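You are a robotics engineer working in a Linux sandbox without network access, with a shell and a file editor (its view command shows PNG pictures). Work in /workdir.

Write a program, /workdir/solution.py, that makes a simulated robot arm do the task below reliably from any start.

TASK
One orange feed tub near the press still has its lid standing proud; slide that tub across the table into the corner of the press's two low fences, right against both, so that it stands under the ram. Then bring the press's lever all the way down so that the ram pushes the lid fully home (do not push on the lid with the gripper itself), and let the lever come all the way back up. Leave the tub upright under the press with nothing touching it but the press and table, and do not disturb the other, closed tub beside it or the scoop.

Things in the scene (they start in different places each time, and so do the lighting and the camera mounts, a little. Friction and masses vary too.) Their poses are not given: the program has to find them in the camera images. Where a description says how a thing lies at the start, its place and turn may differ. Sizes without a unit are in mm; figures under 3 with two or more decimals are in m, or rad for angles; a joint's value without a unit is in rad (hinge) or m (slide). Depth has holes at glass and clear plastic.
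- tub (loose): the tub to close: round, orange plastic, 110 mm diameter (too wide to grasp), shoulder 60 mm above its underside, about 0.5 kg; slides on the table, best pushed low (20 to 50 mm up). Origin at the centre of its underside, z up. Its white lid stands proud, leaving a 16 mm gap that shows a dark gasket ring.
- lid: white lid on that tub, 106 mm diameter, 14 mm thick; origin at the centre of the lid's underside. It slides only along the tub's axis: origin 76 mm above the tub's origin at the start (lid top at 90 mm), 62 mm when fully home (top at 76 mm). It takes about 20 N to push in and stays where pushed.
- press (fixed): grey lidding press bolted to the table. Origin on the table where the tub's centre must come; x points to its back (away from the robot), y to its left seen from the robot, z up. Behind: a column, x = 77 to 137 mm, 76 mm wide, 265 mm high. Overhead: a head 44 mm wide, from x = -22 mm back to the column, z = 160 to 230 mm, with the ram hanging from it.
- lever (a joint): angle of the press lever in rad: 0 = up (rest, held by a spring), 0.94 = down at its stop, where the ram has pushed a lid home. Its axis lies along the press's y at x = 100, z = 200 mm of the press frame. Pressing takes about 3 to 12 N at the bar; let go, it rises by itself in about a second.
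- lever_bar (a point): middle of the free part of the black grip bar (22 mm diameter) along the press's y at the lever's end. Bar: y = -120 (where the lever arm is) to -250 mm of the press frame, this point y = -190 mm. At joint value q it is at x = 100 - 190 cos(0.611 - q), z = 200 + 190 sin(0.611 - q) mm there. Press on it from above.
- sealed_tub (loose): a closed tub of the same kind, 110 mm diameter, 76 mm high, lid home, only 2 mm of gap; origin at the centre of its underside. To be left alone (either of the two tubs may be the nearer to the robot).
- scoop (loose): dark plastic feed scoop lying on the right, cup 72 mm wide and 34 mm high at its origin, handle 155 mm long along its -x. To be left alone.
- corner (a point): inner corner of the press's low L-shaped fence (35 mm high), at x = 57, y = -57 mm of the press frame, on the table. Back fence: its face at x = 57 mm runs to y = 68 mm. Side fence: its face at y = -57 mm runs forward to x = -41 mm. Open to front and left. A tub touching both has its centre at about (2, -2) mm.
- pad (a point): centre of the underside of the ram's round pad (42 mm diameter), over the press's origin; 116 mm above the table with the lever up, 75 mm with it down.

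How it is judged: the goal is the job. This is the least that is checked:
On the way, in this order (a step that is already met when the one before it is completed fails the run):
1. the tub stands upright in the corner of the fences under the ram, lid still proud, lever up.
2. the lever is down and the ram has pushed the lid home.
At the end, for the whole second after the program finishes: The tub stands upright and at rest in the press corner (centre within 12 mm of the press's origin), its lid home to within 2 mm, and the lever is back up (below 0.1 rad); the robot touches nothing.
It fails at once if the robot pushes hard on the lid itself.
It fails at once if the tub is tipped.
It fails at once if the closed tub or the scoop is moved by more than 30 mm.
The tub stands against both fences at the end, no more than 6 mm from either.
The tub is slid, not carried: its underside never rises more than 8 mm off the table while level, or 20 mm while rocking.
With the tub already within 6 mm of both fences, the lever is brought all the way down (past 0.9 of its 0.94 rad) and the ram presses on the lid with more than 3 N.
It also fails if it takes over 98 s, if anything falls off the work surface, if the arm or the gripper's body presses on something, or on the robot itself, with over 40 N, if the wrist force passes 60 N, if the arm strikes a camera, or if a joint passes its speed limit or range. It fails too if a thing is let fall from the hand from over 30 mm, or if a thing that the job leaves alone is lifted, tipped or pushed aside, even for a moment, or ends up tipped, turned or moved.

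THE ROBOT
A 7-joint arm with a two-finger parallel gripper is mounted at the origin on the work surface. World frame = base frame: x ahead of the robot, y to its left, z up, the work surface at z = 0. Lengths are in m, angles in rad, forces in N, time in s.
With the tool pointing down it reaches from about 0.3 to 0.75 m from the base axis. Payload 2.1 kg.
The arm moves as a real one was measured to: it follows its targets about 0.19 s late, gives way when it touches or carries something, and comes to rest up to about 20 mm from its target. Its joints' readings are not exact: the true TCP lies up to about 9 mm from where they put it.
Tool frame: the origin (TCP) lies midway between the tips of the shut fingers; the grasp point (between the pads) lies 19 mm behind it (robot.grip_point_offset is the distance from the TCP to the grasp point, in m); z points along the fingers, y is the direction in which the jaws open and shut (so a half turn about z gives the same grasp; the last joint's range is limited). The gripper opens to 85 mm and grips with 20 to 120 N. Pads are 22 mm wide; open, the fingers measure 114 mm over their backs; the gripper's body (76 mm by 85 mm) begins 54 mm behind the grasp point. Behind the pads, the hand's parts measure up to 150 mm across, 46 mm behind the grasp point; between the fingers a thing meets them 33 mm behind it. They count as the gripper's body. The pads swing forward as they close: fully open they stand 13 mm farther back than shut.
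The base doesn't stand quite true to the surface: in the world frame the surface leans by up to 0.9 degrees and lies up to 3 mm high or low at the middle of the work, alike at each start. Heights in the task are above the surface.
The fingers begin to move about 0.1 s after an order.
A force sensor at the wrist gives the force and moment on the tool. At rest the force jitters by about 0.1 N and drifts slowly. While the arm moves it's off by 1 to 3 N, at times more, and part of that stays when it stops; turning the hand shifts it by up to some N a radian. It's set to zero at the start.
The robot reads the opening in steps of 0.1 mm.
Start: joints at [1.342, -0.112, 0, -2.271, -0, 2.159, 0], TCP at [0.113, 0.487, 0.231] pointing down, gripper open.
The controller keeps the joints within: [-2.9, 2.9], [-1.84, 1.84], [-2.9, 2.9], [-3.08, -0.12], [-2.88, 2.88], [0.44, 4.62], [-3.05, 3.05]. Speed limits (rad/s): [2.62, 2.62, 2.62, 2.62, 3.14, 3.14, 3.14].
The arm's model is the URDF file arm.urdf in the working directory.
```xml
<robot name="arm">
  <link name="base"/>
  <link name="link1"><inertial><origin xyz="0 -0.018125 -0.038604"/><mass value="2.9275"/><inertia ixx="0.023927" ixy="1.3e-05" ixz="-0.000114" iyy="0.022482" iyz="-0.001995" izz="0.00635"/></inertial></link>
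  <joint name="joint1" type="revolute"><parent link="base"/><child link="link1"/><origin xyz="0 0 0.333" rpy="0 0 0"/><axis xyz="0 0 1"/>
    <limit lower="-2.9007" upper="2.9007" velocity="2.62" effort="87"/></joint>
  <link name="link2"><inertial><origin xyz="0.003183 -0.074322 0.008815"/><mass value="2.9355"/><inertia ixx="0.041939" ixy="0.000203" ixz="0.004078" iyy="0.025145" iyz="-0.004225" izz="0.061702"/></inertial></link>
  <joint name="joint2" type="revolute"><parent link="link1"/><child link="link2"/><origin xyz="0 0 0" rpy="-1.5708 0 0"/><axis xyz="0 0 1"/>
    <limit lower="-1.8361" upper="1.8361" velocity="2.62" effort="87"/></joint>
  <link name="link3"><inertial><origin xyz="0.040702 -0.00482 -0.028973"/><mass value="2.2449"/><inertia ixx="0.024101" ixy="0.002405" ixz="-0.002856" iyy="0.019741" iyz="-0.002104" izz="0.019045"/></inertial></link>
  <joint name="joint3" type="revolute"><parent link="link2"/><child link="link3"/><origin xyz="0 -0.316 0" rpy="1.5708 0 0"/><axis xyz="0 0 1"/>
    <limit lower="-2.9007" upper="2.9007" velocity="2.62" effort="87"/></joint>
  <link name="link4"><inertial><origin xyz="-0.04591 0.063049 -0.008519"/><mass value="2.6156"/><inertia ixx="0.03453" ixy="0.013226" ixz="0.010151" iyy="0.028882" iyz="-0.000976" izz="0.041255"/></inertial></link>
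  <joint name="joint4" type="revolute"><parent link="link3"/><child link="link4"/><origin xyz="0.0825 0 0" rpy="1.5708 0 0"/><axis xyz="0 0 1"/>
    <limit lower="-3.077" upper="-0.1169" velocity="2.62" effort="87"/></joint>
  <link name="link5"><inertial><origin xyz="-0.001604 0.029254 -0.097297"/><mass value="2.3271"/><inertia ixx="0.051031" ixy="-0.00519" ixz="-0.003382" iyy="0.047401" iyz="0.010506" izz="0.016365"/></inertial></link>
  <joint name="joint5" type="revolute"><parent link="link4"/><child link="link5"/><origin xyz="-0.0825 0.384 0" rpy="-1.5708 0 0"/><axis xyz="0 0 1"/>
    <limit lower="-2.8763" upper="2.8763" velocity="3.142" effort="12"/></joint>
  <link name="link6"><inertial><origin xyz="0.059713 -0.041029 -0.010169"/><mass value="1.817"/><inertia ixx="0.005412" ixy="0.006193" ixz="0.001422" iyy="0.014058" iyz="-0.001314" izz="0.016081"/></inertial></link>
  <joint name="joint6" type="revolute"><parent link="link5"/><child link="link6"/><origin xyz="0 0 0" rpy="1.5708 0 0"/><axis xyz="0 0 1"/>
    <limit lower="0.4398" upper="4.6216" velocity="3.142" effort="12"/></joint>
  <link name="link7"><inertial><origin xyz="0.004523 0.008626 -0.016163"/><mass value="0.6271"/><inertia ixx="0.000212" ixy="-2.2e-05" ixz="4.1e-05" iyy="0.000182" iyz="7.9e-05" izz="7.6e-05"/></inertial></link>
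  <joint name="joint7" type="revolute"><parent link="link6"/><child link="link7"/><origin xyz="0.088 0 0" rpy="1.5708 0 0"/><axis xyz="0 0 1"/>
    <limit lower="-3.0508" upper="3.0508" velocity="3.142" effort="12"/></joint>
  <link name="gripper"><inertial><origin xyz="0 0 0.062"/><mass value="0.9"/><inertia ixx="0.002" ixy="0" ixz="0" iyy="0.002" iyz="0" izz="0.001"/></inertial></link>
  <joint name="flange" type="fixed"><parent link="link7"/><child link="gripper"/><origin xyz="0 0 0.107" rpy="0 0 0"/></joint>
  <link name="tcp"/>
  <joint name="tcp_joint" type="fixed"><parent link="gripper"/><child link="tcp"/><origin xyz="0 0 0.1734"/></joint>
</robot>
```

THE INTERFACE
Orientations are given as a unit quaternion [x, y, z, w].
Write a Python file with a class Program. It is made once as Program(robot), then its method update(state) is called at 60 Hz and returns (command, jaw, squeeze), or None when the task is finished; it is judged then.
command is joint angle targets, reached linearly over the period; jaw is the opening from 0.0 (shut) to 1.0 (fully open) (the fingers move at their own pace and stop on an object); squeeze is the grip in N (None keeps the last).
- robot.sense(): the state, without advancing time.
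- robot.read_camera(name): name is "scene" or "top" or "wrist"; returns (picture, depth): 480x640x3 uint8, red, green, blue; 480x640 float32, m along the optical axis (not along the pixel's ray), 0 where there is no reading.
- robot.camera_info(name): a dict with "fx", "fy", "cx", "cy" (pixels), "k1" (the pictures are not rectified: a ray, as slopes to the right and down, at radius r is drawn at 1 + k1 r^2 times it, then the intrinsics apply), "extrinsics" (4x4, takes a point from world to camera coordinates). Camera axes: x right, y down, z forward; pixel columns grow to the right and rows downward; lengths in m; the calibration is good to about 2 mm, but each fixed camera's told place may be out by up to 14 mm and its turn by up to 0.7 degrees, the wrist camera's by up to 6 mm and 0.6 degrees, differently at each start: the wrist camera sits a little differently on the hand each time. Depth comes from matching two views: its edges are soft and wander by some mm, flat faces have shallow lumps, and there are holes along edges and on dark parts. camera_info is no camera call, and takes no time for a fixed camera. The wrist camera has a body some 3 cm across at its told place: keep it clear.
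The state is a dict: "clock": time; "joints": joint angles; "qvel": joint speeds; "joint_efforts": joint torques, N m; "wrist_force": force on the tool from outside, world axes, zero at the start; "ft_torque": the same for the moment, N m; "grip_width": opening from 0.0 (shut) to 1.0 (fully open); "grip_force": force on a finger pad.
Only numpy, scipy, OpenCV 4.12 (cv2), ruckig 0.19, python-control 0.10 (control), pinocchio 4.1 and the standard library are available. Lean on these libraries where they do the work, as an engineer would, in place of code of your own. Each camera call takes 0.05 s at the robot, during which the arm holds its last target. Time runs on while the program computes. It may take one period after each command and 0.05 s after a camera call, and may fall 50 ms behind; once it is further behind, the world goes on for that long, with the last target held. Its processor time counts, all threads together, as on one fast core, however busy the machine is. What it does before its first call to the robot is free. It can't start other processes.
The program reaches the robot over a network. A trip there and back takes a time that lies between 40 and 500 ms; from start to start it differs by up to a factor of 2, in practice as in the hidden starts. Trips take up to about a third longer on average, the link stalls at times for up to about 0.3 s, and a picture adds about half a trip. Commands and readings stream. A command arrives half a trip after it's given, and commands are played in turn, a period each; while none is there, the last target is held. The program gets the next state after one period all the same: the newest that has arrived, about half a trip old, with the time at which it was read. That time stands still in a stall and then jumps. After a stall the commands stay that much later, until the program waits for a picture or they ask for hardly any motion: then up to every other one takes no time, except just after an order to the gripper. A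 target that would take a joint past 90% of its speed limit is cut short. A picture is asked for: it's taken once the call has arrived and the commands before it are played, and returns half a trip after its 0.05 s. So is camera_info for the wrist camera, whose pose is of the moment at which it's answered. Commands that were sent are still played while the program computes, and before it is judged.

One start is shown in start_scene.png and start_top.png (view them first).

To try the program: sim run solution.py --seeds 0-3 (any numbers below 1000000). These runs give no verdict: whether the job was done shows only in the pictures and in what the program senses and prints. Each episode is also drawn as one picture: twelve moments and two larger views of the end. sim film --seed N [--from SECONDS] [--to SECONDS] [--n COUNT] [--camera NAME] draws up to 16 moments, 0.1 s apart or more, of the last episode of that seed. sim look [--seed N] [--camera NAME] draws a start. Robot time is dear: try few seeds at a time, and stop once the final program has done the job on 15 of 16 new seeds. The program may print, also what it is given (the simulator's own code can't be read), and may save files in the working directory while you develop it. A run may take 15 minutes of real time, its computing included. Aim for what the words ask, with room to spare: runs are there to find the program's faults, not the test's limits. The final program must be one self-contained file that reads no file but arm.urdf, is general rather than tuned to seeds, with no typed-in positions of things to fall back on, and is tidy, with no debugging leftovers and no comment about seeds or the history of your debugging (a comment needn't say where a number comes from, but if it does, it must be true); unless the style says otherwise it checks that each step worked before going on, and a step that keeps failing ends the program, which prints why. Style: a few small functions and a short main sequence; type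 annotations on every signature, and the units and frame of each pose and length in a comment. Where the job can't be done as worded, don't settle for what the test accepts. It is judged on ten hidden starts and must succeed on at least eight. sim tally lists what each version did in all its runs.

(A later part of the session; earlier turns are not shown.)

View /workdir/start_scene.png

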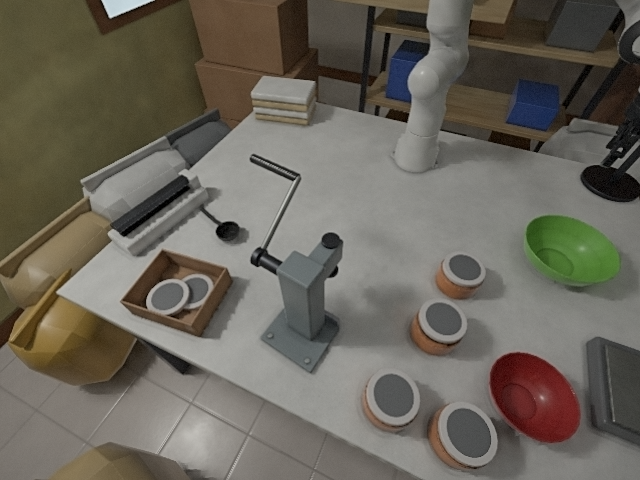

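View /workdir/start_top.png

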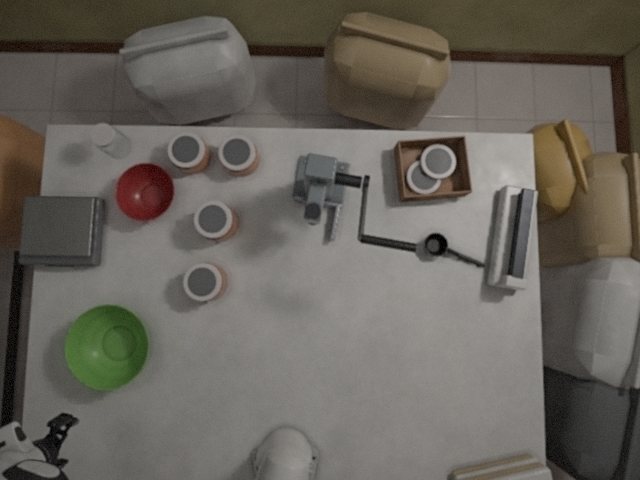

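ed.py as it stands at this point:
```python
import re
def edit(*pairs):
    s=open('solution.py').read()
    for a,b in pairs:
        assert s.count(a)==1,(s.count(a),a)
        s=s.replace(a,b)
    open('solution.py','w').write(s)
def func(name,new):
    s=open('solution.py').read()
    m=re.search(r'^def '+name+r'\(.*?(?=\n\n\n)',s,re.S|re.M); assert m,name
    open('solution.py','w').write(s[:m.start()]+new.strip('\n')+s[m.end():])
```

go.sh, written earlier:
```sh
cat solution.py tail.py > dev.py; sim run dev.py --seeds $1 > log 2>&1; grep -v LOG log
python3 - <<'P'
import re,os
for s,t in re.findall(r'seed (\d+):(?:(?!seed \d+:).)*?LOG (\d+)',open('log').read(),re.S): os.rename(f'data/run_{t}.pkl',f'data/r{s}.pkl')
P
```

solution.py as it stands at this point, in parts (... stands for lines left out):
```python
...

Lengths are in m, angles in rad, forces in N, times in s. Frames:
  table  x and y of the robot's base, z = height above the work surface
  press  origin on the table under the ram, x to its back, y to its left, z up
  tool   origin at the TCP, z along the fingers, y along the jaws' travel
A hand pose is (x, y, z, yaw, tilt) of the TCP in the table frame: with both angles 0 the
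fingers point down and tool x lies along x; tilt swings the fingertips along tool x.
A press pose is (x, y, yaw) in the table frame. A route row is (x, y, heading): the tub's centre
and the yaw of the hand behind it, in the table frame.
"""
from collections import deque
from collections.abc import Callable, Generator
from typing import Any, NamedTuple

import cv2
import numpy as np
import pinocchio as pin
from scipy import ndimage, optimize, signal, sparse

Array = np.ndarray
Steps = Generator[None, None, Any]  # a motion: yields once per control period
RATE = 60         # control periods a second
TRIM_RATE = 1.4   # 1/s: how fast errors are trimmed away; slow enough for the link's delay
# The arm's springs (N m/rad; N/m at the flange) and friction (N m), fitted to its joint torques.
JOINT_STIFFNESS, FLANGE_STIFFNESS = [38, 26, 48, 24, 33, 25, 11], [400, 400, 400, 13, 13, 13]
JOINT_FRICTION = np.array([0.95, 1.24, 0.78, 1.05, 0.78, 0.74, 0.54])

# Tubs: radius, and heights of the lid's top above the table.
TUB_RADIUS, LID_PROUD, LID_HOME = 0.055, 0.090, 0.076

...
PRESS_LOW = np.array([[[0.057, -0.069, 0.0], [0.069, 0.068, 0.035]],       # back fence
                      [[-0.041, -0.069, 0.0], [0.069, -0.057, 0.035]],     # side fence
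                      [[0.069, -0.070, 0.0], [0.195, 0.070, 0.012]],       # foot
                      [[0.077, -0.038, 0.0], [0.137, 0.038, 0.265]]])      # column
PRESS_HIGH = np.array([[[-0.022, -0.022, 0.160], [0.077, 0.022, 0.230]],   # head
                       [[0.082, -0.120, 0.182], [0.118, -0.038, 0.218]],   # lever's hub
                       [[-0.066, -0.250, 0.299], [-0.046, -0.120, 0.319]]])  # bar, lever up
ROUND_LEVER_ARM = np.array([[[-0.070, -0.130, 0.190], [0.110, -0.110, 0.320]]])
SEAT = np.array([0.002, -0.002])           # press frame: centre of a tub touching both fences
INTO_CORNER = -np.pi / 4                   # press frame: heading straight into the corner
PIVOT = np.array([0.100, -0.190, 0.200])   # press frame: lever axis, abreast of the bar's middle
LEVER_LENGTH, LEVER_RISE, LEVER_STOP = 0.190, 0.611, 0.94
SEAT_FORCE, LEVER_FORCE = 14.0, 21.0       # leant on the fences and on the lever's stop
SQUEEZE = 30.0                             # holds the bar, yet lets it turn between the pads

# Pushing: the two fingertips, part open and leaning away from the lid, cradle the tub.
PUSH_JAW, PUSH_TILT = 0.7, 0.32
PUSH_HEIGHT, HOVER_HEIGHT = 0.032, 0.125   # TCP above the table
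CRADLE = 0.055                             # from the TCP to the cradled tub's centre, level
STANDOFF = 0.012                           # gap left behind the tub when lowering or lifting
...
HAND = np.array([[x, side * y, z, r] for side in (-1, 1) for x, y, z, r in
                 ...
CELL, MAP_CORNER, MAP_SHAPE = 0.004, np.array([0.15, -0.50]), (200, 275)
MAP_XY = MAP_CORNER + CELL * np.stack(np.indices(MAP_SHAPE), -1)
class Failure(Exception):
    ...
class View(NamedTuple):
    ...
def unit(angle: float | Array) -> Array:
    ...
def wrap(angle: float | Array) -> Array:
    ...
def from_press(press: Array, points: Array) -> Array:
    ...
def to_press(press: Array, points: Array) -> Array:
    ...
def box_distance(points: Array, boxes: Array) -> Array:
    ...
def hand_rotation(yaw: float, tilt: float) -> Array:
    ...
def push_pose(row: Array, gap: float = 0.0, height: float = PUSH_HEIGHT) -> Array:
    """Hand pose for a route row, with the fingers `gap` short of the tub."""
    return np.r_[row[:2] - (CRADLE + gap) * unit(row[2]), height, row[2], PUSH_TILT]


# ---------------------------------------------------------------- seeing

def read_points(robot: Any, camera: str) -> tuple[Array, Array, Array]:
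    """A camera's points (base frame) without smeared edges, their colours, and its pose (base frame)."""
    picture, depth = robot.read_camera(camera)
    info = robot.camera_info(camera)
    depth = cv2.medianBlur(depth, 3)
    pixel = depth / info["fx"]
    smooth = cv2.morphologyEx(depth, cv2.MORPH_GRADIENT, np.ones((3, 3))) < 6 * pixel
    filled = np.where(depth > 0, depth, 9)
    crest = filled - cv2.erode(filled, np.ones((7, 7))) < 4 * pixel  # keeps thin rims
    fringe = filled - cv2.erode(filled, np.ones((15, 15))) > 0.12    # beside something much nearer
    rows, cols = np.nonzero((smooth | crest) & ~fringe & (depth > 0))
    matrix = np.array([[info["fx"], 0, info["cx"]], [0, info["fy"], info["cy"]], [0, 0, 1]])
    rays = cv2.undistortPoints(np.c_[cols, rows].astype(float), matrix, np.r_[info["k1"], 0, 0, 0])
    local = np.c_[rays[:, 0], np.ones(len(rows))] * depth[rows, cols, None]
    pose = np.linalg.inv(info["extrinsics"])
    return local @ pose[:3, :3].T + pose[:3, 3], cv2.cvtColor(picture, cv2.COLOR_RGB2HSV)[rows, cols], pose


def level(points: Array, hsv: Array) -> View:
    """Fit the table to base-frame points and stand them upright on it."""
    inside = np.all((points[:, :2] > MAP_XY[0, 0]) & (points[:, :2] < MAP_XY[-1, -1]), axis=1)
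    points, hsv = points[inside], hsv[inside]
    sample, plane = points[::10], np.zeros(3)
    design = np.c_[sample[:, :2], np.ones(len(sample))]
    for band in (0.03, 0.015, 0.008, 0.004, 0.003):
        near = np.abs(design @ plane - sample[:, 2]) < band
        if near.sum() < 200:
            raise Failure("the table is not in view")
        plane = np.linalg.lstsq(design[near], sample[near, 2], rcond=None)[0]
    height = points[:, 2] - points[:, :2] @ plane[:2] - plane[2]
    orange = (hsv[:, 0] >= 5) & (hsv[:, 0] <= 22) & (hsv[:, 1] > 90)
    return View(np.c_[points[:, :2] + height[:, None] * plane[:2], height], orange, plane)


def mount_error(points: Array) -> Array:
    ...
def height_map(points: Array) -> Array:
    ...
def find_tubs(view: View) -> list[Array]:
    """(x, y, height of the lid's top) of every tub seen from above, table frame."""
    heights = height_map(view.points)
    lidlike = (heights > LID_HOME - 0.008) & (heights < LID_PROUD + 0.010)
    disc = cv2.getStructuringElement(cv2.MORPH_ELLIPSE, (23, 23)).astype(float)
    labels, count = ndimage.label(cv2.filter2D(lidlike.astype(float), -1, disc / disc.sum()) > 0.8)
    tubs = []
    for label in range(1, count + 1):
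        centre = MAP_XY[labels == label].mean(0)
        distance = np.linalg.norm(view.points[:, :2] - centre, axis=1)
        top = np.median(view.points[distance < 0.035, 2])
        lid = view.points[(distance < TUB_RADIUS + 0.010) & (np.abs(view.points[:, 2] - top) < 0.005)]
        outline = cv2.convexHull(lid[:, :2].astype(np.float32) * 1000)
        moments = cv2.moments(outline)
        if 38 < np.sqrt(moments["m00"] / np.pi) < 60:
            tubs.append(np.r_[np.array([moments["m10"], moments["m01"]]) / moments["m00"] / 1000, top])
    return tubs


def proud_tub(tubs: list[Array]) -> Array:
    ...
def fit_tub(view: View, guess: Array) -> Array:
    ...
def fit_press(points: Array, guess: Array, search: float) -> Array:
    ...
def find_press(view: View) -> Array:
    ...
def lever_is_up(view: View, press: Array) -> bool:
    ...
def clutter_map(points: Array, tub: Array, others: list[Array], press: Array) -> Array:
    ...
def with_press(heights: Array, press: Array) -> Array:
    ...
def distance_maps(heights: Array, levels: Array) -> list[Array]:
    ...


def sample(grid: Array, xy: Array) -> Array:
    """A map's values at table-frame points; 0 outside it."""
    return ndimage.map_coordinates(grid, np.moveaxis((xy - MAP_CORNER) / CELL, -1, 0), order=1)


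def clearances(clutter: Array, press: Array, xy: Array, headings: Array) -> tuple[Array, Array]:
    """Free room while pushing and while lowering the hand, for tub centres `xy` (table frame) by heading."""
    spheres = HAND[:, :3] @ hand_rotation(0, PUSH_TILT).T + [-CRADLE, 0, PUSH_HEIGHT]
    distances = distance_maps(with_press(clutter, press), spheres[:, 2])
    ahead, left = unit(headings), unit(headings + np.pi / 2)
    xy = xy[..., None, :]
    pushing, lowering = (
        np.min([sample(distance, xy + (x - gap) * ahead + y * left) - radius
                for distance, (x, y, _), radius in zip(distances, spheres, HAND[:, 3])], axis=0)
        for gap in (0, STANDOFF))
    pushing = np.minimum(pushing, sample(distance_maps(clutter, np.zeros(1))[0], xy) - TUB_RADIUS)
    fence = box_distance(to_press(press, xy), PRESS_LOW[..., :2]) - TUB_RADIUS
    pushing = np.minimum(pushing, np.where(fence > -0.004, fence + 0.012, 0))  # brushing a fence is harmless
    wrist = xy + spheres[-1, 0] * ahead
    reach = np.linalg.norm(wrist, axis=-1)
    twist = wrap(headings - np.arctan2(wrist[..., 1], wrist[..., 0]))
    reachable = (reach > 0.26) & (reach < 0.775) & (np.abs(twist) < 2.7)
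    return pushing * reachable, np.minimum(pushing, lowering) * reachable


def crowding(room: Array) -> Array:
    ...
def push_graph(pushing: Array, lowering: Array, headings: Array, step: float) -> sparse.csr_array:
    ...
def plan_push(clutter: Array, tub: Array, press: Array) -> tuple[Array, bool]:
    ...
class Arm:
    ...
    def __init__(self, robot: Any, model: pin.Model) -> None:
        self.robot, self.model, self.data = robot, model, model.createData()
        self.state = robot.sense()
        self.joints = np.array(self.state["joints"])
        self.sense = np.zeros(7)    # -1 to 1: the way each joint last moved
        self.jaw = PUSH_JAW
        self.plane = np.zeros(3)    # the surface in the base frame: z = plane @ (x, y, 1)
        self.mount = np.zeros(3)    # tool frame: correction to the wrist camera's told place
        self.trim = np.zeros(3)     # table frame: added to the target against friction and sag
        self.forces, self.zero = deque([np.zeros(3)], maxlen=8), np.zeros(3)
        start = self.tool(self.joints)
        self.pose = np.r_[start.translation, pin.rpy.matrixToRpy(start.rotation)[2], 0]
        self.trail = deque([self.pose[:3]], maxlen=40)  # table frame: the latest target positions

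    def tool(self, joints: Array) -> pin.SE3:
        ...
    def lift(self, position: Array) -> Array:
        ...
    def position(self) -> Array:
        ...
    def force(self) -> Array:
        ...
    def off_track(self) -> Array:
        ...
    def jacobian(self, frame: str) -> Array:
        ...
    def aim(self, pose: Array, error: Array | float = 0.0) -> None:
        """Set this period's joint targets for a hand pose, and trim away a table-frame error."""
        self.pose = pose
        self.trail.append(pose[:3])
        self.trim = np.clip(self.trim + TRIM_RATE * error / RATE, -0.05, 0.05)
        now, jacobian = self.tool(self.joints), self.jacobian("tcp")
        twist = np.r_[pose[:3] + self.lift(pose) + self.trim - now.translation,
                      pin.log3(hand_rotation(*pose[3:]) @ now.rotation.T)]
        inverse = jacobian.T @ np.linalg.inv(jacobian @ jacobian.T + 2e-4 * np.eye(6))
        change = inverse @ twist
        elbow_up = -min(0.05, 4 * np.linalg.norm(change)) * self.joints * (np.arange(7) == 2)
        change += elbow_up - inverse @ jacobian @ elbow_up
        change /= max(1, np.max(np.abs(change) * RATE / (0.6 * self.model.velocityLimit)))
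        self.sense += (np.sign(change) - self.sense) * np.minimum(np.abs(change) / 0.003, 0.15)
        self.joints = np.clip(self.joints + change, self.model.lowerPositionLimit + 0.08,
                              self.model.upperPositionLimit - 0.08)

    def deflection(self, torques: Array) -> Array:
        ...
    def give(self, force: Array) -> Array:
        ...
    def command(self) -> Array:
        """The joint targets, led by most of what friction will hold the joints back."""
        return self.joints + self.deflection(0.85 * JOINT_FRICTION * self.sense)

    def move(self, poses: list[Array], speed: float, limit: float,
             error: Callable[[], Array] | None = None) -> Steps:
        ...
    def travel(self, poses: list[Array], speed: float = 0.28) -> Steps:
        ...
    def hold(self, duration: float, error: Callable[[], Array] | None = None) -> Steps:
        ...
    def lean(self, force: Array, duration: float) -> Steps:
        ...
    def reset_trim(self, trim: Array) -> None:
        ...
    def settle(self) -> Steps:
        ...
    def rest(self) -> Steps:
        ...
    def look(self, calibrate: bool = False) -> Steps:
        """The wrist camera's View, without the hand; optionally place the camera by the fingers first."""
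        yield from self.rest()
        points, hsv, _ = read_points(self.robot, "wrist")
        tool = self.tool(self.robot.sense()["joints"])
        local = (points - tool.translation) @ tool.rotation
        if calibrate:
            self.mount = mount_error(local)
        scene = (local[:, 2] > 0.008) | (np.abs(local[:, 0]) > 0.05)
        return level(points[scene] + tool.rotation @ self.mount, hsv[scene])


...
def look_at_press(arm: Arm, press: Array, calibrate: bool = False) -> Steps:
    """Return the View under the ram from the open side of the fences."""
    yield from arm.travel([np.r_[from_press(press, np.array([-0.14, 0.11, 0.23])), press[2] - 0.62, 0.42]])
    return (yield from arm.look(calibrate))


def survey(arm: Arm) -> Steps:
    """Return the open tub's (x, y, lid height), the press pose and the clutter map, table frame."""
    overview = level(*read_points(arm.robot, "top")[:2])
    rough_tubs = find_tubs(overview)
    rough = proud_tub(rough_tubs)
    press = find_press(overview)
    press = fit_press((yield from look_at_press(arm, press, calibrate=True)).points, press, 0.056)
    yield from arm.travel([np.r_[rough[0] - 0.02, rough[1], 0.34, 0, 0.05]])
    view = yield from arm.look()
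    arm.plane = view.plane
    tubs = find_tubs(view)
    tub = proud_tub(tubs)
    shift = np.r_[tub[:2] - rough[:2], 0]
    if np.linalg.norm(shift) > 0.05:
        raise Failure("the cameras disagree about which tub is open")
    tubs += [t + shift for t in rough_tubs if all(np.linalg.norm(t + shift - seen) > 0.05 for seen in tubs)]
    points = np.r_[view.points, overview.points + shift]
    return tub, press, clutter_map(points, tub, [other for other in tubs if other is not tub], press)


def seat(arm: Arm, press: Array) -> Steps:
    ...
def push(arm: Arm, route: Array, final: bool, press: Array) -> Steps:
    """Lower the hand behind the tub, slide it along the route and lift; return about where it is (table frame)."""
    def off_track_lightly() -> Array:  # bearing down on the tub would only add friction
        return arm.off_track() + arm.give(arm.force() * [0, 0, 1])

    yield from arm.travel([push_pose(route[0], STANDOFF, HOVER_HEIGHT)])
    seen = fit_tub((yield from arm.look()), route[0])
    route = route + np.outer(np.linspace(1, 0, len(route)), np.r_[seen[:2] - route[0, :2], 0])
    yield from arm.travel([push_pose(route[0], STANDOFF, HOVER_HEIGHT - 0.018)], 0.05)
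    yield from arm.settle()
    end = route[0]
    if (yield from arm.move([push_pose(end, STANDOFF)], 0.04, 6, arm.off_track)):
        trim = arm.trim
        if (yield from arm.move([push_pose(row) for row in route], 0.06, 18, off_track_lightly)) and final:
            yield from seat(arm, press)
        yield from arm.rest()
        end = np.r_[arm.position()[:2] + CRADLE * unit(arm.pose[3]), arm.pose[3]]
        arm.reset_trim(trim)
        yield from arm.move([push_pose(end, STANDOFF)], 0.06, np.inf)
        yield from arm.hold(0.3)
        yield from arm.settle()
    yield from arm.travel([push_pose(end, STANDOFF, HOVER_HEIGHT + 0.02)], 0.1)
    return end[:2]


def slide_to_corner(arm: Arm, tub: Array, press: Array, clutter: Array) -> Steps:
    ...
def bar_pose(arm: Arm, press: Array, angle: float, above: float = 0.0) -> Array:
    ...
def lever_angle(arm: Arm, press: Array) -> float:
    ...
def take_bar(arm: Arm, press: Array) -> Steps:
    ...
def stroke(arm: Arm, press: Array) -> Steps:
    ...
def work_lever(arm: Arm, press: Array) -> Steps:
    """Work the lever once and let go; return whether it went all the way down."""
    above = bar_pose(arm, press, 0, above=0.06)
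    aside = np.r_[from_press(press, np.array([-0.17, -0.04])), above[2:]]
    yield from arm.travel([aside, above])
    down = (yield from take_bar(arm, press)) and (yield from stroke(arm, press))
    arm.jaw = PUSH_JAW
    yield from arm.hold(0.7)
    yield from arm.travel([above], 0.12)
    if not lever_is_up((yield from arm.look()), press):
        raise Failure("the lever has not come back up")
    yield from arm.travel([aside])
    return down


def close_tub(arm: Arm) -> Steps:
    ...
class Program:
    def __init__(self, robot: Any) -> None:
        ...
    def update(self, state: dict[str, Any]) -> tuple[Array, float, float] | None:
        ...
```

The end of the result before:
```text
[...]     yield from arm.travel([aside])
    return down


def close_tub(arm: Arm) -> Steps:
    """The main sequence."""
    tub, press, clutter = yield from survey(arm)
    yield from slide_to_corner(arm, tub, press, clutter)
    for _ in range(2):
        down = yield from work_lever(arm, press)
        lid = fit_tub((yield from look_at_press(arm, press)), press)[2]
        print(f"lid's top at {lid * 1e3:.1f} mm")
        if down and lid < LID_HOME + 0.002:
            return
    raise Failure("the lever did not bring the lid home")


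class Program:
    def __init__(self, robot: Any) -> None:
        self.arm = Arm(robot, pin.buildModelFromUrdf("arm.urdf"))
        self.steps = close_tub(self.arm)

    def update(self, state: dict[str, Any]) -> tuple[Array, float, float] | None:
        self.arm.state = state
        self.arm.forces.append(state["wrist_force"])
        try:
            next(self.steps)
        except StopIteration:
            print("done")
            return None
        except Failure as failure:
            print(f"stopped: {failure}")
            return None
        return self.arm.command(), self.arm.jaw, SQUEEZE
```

```bash
cd /workdir; export OMP_NUM_THREADS=1 OPENBLAS_NUM_THREADS=1
python3 - <<'E'
from ed import *
edit(('hsv[:, 1] > 90','hsv[:, 1] > 65'),
('''-> tuple[Array, Array, Array]:
    """A camera's points (base frame) without smeared edges, their colours, and its pose (base frame)."""''','''-> tuple[Array, Array]:
    """A camera's points (base frame) without smeared edges, and their HSV colours."""'''),
('[rows, cols], pose\n','[rows, cols]\n'),('    pose = np.linalg.inv(info["extrinsics"])\n','    pose = np.linalg.inv(info["extrinsics"])  # of the camera, base frame\n'),
('points, hsv, _ = read_points','points, hsv = read_points'),('"top")[:2])','"top"))'),
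('''    sample, plane = points[::10], np.zeros(3)
    design = np.c_[sample[:, :2], np.ones(len(sample))]''','''    some, plane = points[::10], np.zeros(3)
    design = np.c_[some[:, :2], np.ones(len(some))]'''),('plane - sample[:, 2])','plane - some[:, 2])'),('sample[near, 2]','some[near, 2]'),
('''        outline = cv2.convexHull(lid[:, :2].astype(np.float32) * 1000)
        moments = cv2.moments(outline)
        if 38 < np.sqrt(moments["m00"] / np.pi) < 60:
            tubs.append(np.r_[np.array([moments["m10"], moments["m01"]]) / moments["m00"] / 1000, top])
''','''        outline = cv2.moments(cv2.convexHull(lid[:, :2].astype(np.float32)))
        if 0.038 < np.sqrt(outline["m00"] / np.pi) < 0.060:
            tubs.append(np.array([outline["m10"] / outline["m00"], outline["m01"] / outline["m00"], top]))
'''),
('self.sense = np.zeros(7)    #','self.way = np.zeros(7)      #'),('self.sense += (np.sign(change) - self.sense)','self.way += (np.sign(change) - self.way)'),('FRICTION * self.sense','FRICTION * self.way'),
("# The arm's springs (N m/rad; N/m at the flange) and friction (N m), fitted to its joint torques.","# The arm's springs (N m/rad, or N/m along the flange's x, y, z) and friction (N m), from its measured torques."),
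("[0.110, -0.110, 0.320]]])\n","[0.110, -0.110, 0.320]]])  # encloses the slanting arm\n"),
("LEVER_STOP = 0.190, 0.611, 0.94\n","LEVER_STOP = 0.190, 0.611, 0.94  # axis to bar; slope at rest; travel\n"),
("A press pose is (x, y, yaw) in the table frame. A route row is (x, y, heading): the tub's centre\nand the yaw of the hand behind it, in the table frame.\n",
 "A press pose (`press`) is (x, y, yaw) and a `tub` is (x, y, height of its lid's top), both in the\ntable frame. A route row is (x, y, heading): the tub's centre and the yaw of the hand behind it,\nin the table frame. Maps hold heights or distances on a grid in the table frame.\n"),
("    aside = np.r_[from_press(press, np.array([-0.17, -0.04])), above[2:]]\n","    aside = np.r_[from_press(press, np.array([-0.17, -0.04])), above[2:]]  # hand pose in front of the head\n"),
('''    yield from arm.travel([np.r_[from_press(press, np.array([-0.14, 0.11, 0.23])), press[2] - 0.62, 0.42]])
''','''    position, yaw, tilt = np.array([-0.14, 0.11, 0.23]), -0.62, 0.42  # of the hand, press frame
    yield from arm.travel([np.r_[from_press(press, position), press[2] + yaw, tilt]])
'''),
("0.34, 0, 0.05]])\n","0.34, 0, 0.05]])  # hand pose high over the tub\n"),
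("    shift = np.r_[tub[:2] - rough[:2], 0]\n","    shift = np.r_[tub[:2] - rough[:2], 0]  # table frame: the top camera's error\n"),
('''"""Lower the hand behind the tub, slide it along the route and lift; return about where it is (table frame)."""''','''"""Lower the hand, slide the tub along the route and lift; return its rough (x, y), table frame."""'''),
)
E
sed -i "s/'x')\[:2\])/'x'))/" off.py; python3 off.py | cut -c1-120 | head -3
cat > chk.py <<'E'
import sys,pickle,numpy as np,cv2,off
S=off.S; ims=[]
for s in sys.argv[1:]:
    R=pickle.load(open(f'data/r{s}.pkl','rb')); a,b=(off.view(*R[k]) for k in ('before','after'))
    A,B=R['before'][0][0],R['after'][0][0]
    ga,gb=(cv2.cvtColor(x,cv2.COLOR_RGB2GRAY).astype(np.float32) for x in (A,B)); info=R['before'][1]; out=[]
    for t in S.find_tubs(a):
        if t[2]>.083: continue
        p=info['extrinsics']@np.r_[t[:2],t[2]+a.plane@[*t[:2],1],1];u,v=int(info['cx']+info['fx']*p[0]/p[2]),int(info['cy']+info['fy']*p[1]/p[2]);r=int(.05*info['fx']/p[2])
        if v+r>=480: continue
        try: w=cv2.findTransformECC(ga[v-r:v+r,u-r:u+r],gb[v-r:v+r,u-r:u+r],np.eye(2,3,dtype=np.float32),cv2.MOTION_TRANSLATION)[1]; out.append(round(float(np.linalg.norm(w[:,2])*p[2]/info['fx']*1e3),1))
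        except cv2.error: out.append('?')
    L=R['log'];F=np.array([l['st']['wrist_force'] for l in L]);z=np.array([l['pos'][2] for l in L]);Fs=np.array([np.convolve(f,np.ones(8)/8,'same') for f in F.T]).T
    q=np.array([l['st']['joints'] for l in L]); m=np.minimum(q-[-2.9,-1.84,-2.9,-3.08,-2.88,.44,-3.05],[2.9,1.84,2.9,-.12,2.88,4.62,3.05]-q).min()
    d=(z>.045)&(z<.105)
    pe=[e for e in R['ev'] if e[0]=='plan_push'];rooms=[]
    for e in pe:
        r=e[3][0];pu,lo=S.clearances(e[2][0],e[2][2],r[:,:2],r[:,2]);rooms.append((round(lo[0,0]*1e3),round(np.diag(pu).min()*1e3),round(np.degrees(r[-1,2]-e[2][2][2]))))
    fp=[e[3] for e in R['ev'] if e[0]=='fit_press']
    print(s,'closed tubs moved mm',out,'| F lower/lift %.1f minfz %.1f zmin %.0f jmargin %.2f'%(np.linalg.norm(Fs[d],axis=1).max(),Fs[z<.045,2].min(),z.min()*1e3,m),rooms,'coarse press err',((fp[1]-fp[0])*1e3).round())
    ims.append(np.dstack([gb,gb,ga]).clip(0,255).astype(np.uint8)[120:])
while len(ims)%2: ims.append(ims[0]*0)
cv2.imwrite('m.png',np.vstack([np.hstack(ims[i:i+2]) for i in range(0,len(ims),2)]))
E
bash go.sh 100-103; python3 chk.py 100 101 102 103
```

View /workdir/m.png

```text
data/s000.pkl 0.40 [78. 90. 77. 78.] [ 0.631 -0.078 -0.105]  [t0.57 low 32 push 15 h0 -66]
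data/s001.pkl 0.38 [73. 88. 76. 75.] [0.591 0.032 0.088]  [t0.51 low 6 push 15 h0 155]
data/s002.pkl 0.31 [76. 90. 76. 75.] [ 0.618 -0.137 -0.085]  [t0.51 low 20 push 15 h0 -80]
seed 100: ran (55.82 s, 1.31 s of it while the program computed)
  peaks (forces smoothed over 0.04 s; joint_speed as a share of its limit): {'wrist_N': 22.73, 'joint_speed': 0.6}
  printed:
    tub -1.1 mm from the back fence, 0.5 mm from the side fence
    lever turned 0.97 rad under 20 N
    lid's top at 76.1 mm
    done
seed 101: ran (58.66 s, 1.23 s of it while the program computed)
  peaks (forces smoothed over 0.04 s; joint_speed as a share of its limit): {'wrist_N': 19.55, 'joint_speed': 0.59}
  printed:
    tub -0.7 mm from the back fence, 0.4 mm from the side fence
    lever turned 0.96 rad under 20 N
    lid's top at 75.4 mm
    done
seed 102: ran (55.17 s, 1.07 s of it while the program computed)
  peaks (forces smoothed over 0.04 s; joint_speed as a share of its limit): {'wrist_N': 22.01, 'joint_speed': 0.57}
  printed:
    tub 0.3 mm from the back fence, -0.1 mm from the side fence
    lever turned 0.95 rad under 21 N
    lid's top at 75.3 mm
    done
seed 103: ran (52.54 s, 1.31 s of it while the program computed)
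  peaks (forces smoothed over 0.04 s; joint_speed as a share of its limit): {'wrist_N': 20.99, 'joint_speed': 0.59}
  printed:
    tub -0.4 mm from the back fence, -0.1 mm from the side fence
    lever turned 0.96 rad under 21 N
    lid's top at 76.2 mm
    done
seed 100 drawn, picture: /workdir/pics/film_32_100.png
seed 101 drawn, picture: /workdir/pics/film_32_101.png
seed 102 drawn, picture: /workdir/pics/film_32_102.png
seed 103 drawn, picture: /workdir/pics/film_32_103.png
4 run
100 closed tubs moved mm [0.7, 0.1, 0.0] | F lower/lift 1.9 minfz -2.9 zmin 28 jmargin 0.27 [(25, 15, -45)] coarse press err [ 10.  23. -47.]
101 closed tubs moved mm [1.0, 0.0, 0.0] | F lower/lift 1.7 minfz -1.6 zmin 30 jmargin 0.23 [(21, 15, -45)] coarse press err [  5. -10.  42.]
102 closed tubs moved mm [0.2, 0.0, 0.0] | F lower/lift 1.1 minfz -2.3 zmin 30 jmargin 0.36 [(42, 15, -45)] coarse press err [ -8. -18.  32.]
103 closed tubs moved mm [0.6, 0.2, 0.0] | F lower/lift 1.5 minfz -1.7 zmin 30 jmargin 0.23 [(76, 15, -45)] coarse press err [  3. -26.  23.]
```

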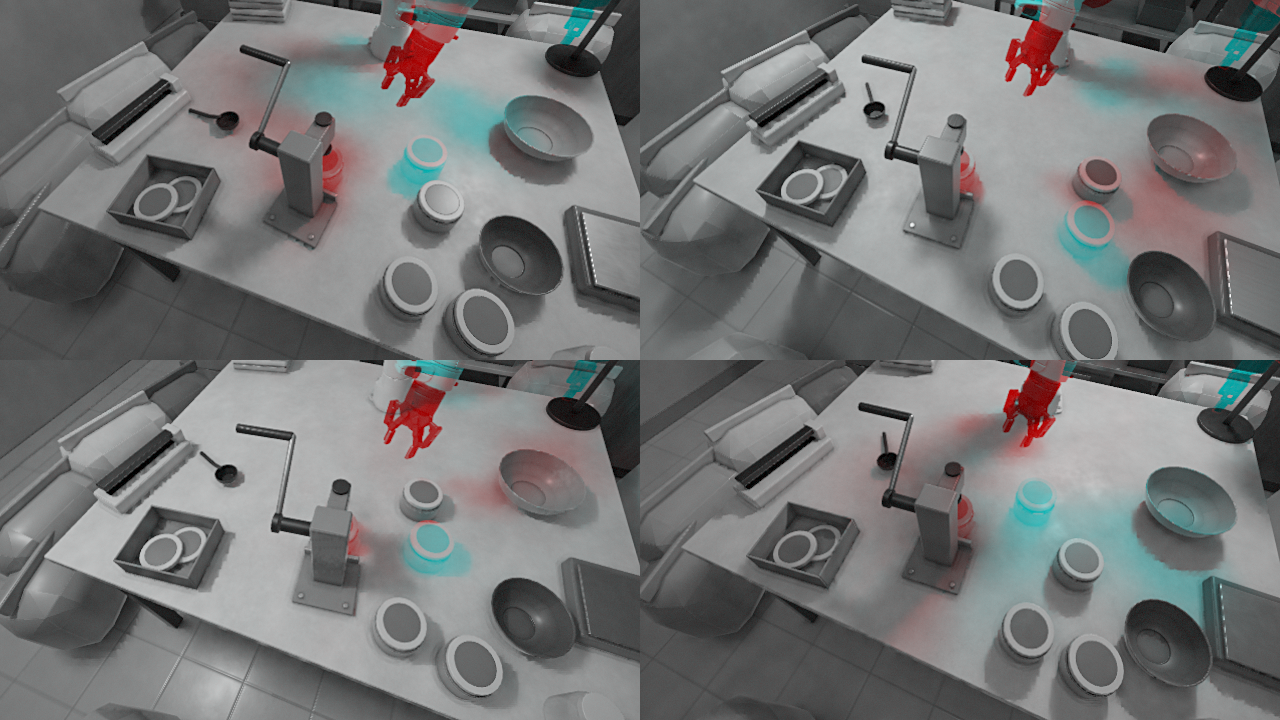

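```bash
cd /workdir; export OMP_NUM_THREADS=1 OPENBLAS_NUM_THREADS=1; md5sum solution.py; bash go.sh 104-107 | grep -v drawn; bash go.sh 108-111 | grep -v drawn; python3 chk.py $(seq 104 111)
```

View /workdir/m.png

```text
03cf754db06bbaf39bc042e1e57f6312  solution.py
seed 104: ran (54.41 s, 1.37 s of it while the program computed)
  peaks (forces smoothed over 0.04 s; joint_speed as a share of its limit): {'wrist_N': 20.89, 'joint_speed': 0.6}
  printed:
    tub -0.2 mm from the back fence, 0.2 mm from the side fence
    lever turned 0.95 rad under 21 N
    lid's top at 76.2 mm
    done
seed 105: ran (56.21 s, 1.26 s of it while the program computed)
  peaks (forces smoothed over 0.04 s; joint_speed as a share of its limit): {'wrist_N': 21.21, 'joint_speed': 0.56}
  printed:
    tub 0.6 mm from the back fence, 0.4 mm from the side fence
    lever turned 0.95 rad under 21 N
    lid's top at 75.8 mm
    done
seed 106: ran (57.65 s, 1.22 s of it while the program computed)
  peaks (forces smoothed over 0.04 s; joint_speed as a share of its limit): {'wrist_N': 23.76, 'joint_speed': 0.6}
  printed:
    tub -0.2 mm from the back fence, 0.6 mm from the side fence
    lever turned 0.98 rad under 23 N
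    lid's top at 75.6 mm
    done
seed 107: ran (59.96 s, 1.26 s of it while the program computed)
  peaks (forces smoothed over 0.04 s; joint_speed as a share of its limit): {'wrist_N': 22.22, 'joint_speed': 0.61}
  printed:
    tub 0.4 mm from the back fence, -0.4 mm from the side fence
    lever turned 0.96 rad under 20 N
    lid's top at 75.8 mm
    done
4 run
seed 108: ran (59.8 s, 1.29 s of it while the program computed)
  peaks (forces smoothed over 0.04 s; joint_speed as a share of its limit): {'wrist_N': 22.59, 'joint_speed': 0.58}
  printed:
    tub -0.1 mm from the back fence, 0.7 mm from the side fence
    lever turned 0.96 rad under 21 N
    lid's top at 76.0 mm
    done
seed 109: ran (54.08 s, 1.19 s of it while the program computed)
  peaks (forces smoothed over 0.04 s; joint_speed as a share of its limit): {'wrist_N': 21.45, 'joint_speed': 0.61}
  printed:
    tub -0.3 mm from the back fence, -0.4 mm from the side fence
    lever turned 0.96 rad under 22 N
    lid's top at 75.9 mm
    done
seed 110: ran (59.17 s, 1.22 s of it while the program computed)
  peaks (forces smoothed over 0.04 s; joint_speed as a share of its limit): {'wrist_N': 23.04, 'joint_speed': 0.59}
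  printed:
    tub 0.1 mm from the back fence, -0.6 mm from the side fence
    lever turned 0.97 rad under 22 N
    lid's top at 76.1 mm
    done
seed 111: ran (55.54 s, 1.36 s of it while the program computed)
  peaks (forces smoothed over 0.04 s; joint_speed as a share of its limit): {'wrist_N': 19.67, 'joint_speed': 0.61}
  printed:
    tub -0.9 mm from the back fence, -0.3 mm from the side fence
    lever turned 0.97 rad under 19 N
    lid's top at 75.3 mm
    done
4 run
104 closed tubs moved mm [0.5, 0.0, 0.0] | F lower/lift 1.1 minfz -1.7 zmin 28 jmargin 0.37 [(35, 15, -45)] coarse press err [ 19. -18.  -6.]
105 closed tubs moved mm [0.0, 0.0, 0.0] | F lower/lift 1.2 minfz -2.4 zmin 28 jmargin 0.43 [(27, 9, -60)] coarse press err [ -7. -24.  56.]
106 closed tubs moved mm [0.0, 0.0, 0.0] | F lower/lift 1.5 minfz -2.1 zmin 27 jmargin 0.20 [(34, 15, -45)] coarse press err [ 0. -8. 38.]
107 closed tubs moved mm [1.7, 0.7, 0.6] | F lower/lift 1.4 minfz -2.6 zmin 29 jmargin 0.25 [(31, 15, -45)] coarse press err [  2.  16. -32.]
108 closed tubs moved mm [0.2, 0.0] | F lower/lift 1.7 minfz -2.5 zmin 29 jmargin 0.37 [(47, 15, -45)] coarse press err [ 3. -8. 29.]
109 closed tubs moved mm [0.2, 0.0, 0.0] | F lower/lift 1.4 minfz -1.2 zmin 30 jmargin 0.30 [(86, 15, -45)] coarse press err [  6.  25. -40.]
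110 closed tubs moved mm [0.2, 0.1, 0.0] | F lower/lift 1.9 minfz -2.9 zmin 25 jmargin 0.29 [(34, 15, -45)] coarse press err [ 25.  -5. -64.]
111 closed tubs moved mm [0.5, 0.1, 0.0] | F lower/lift 1.1 minfz -2.1 zmin 28 jmargin 0.23 [(59, 15, -45)] coarse press err [-4. 19. -5.]
```

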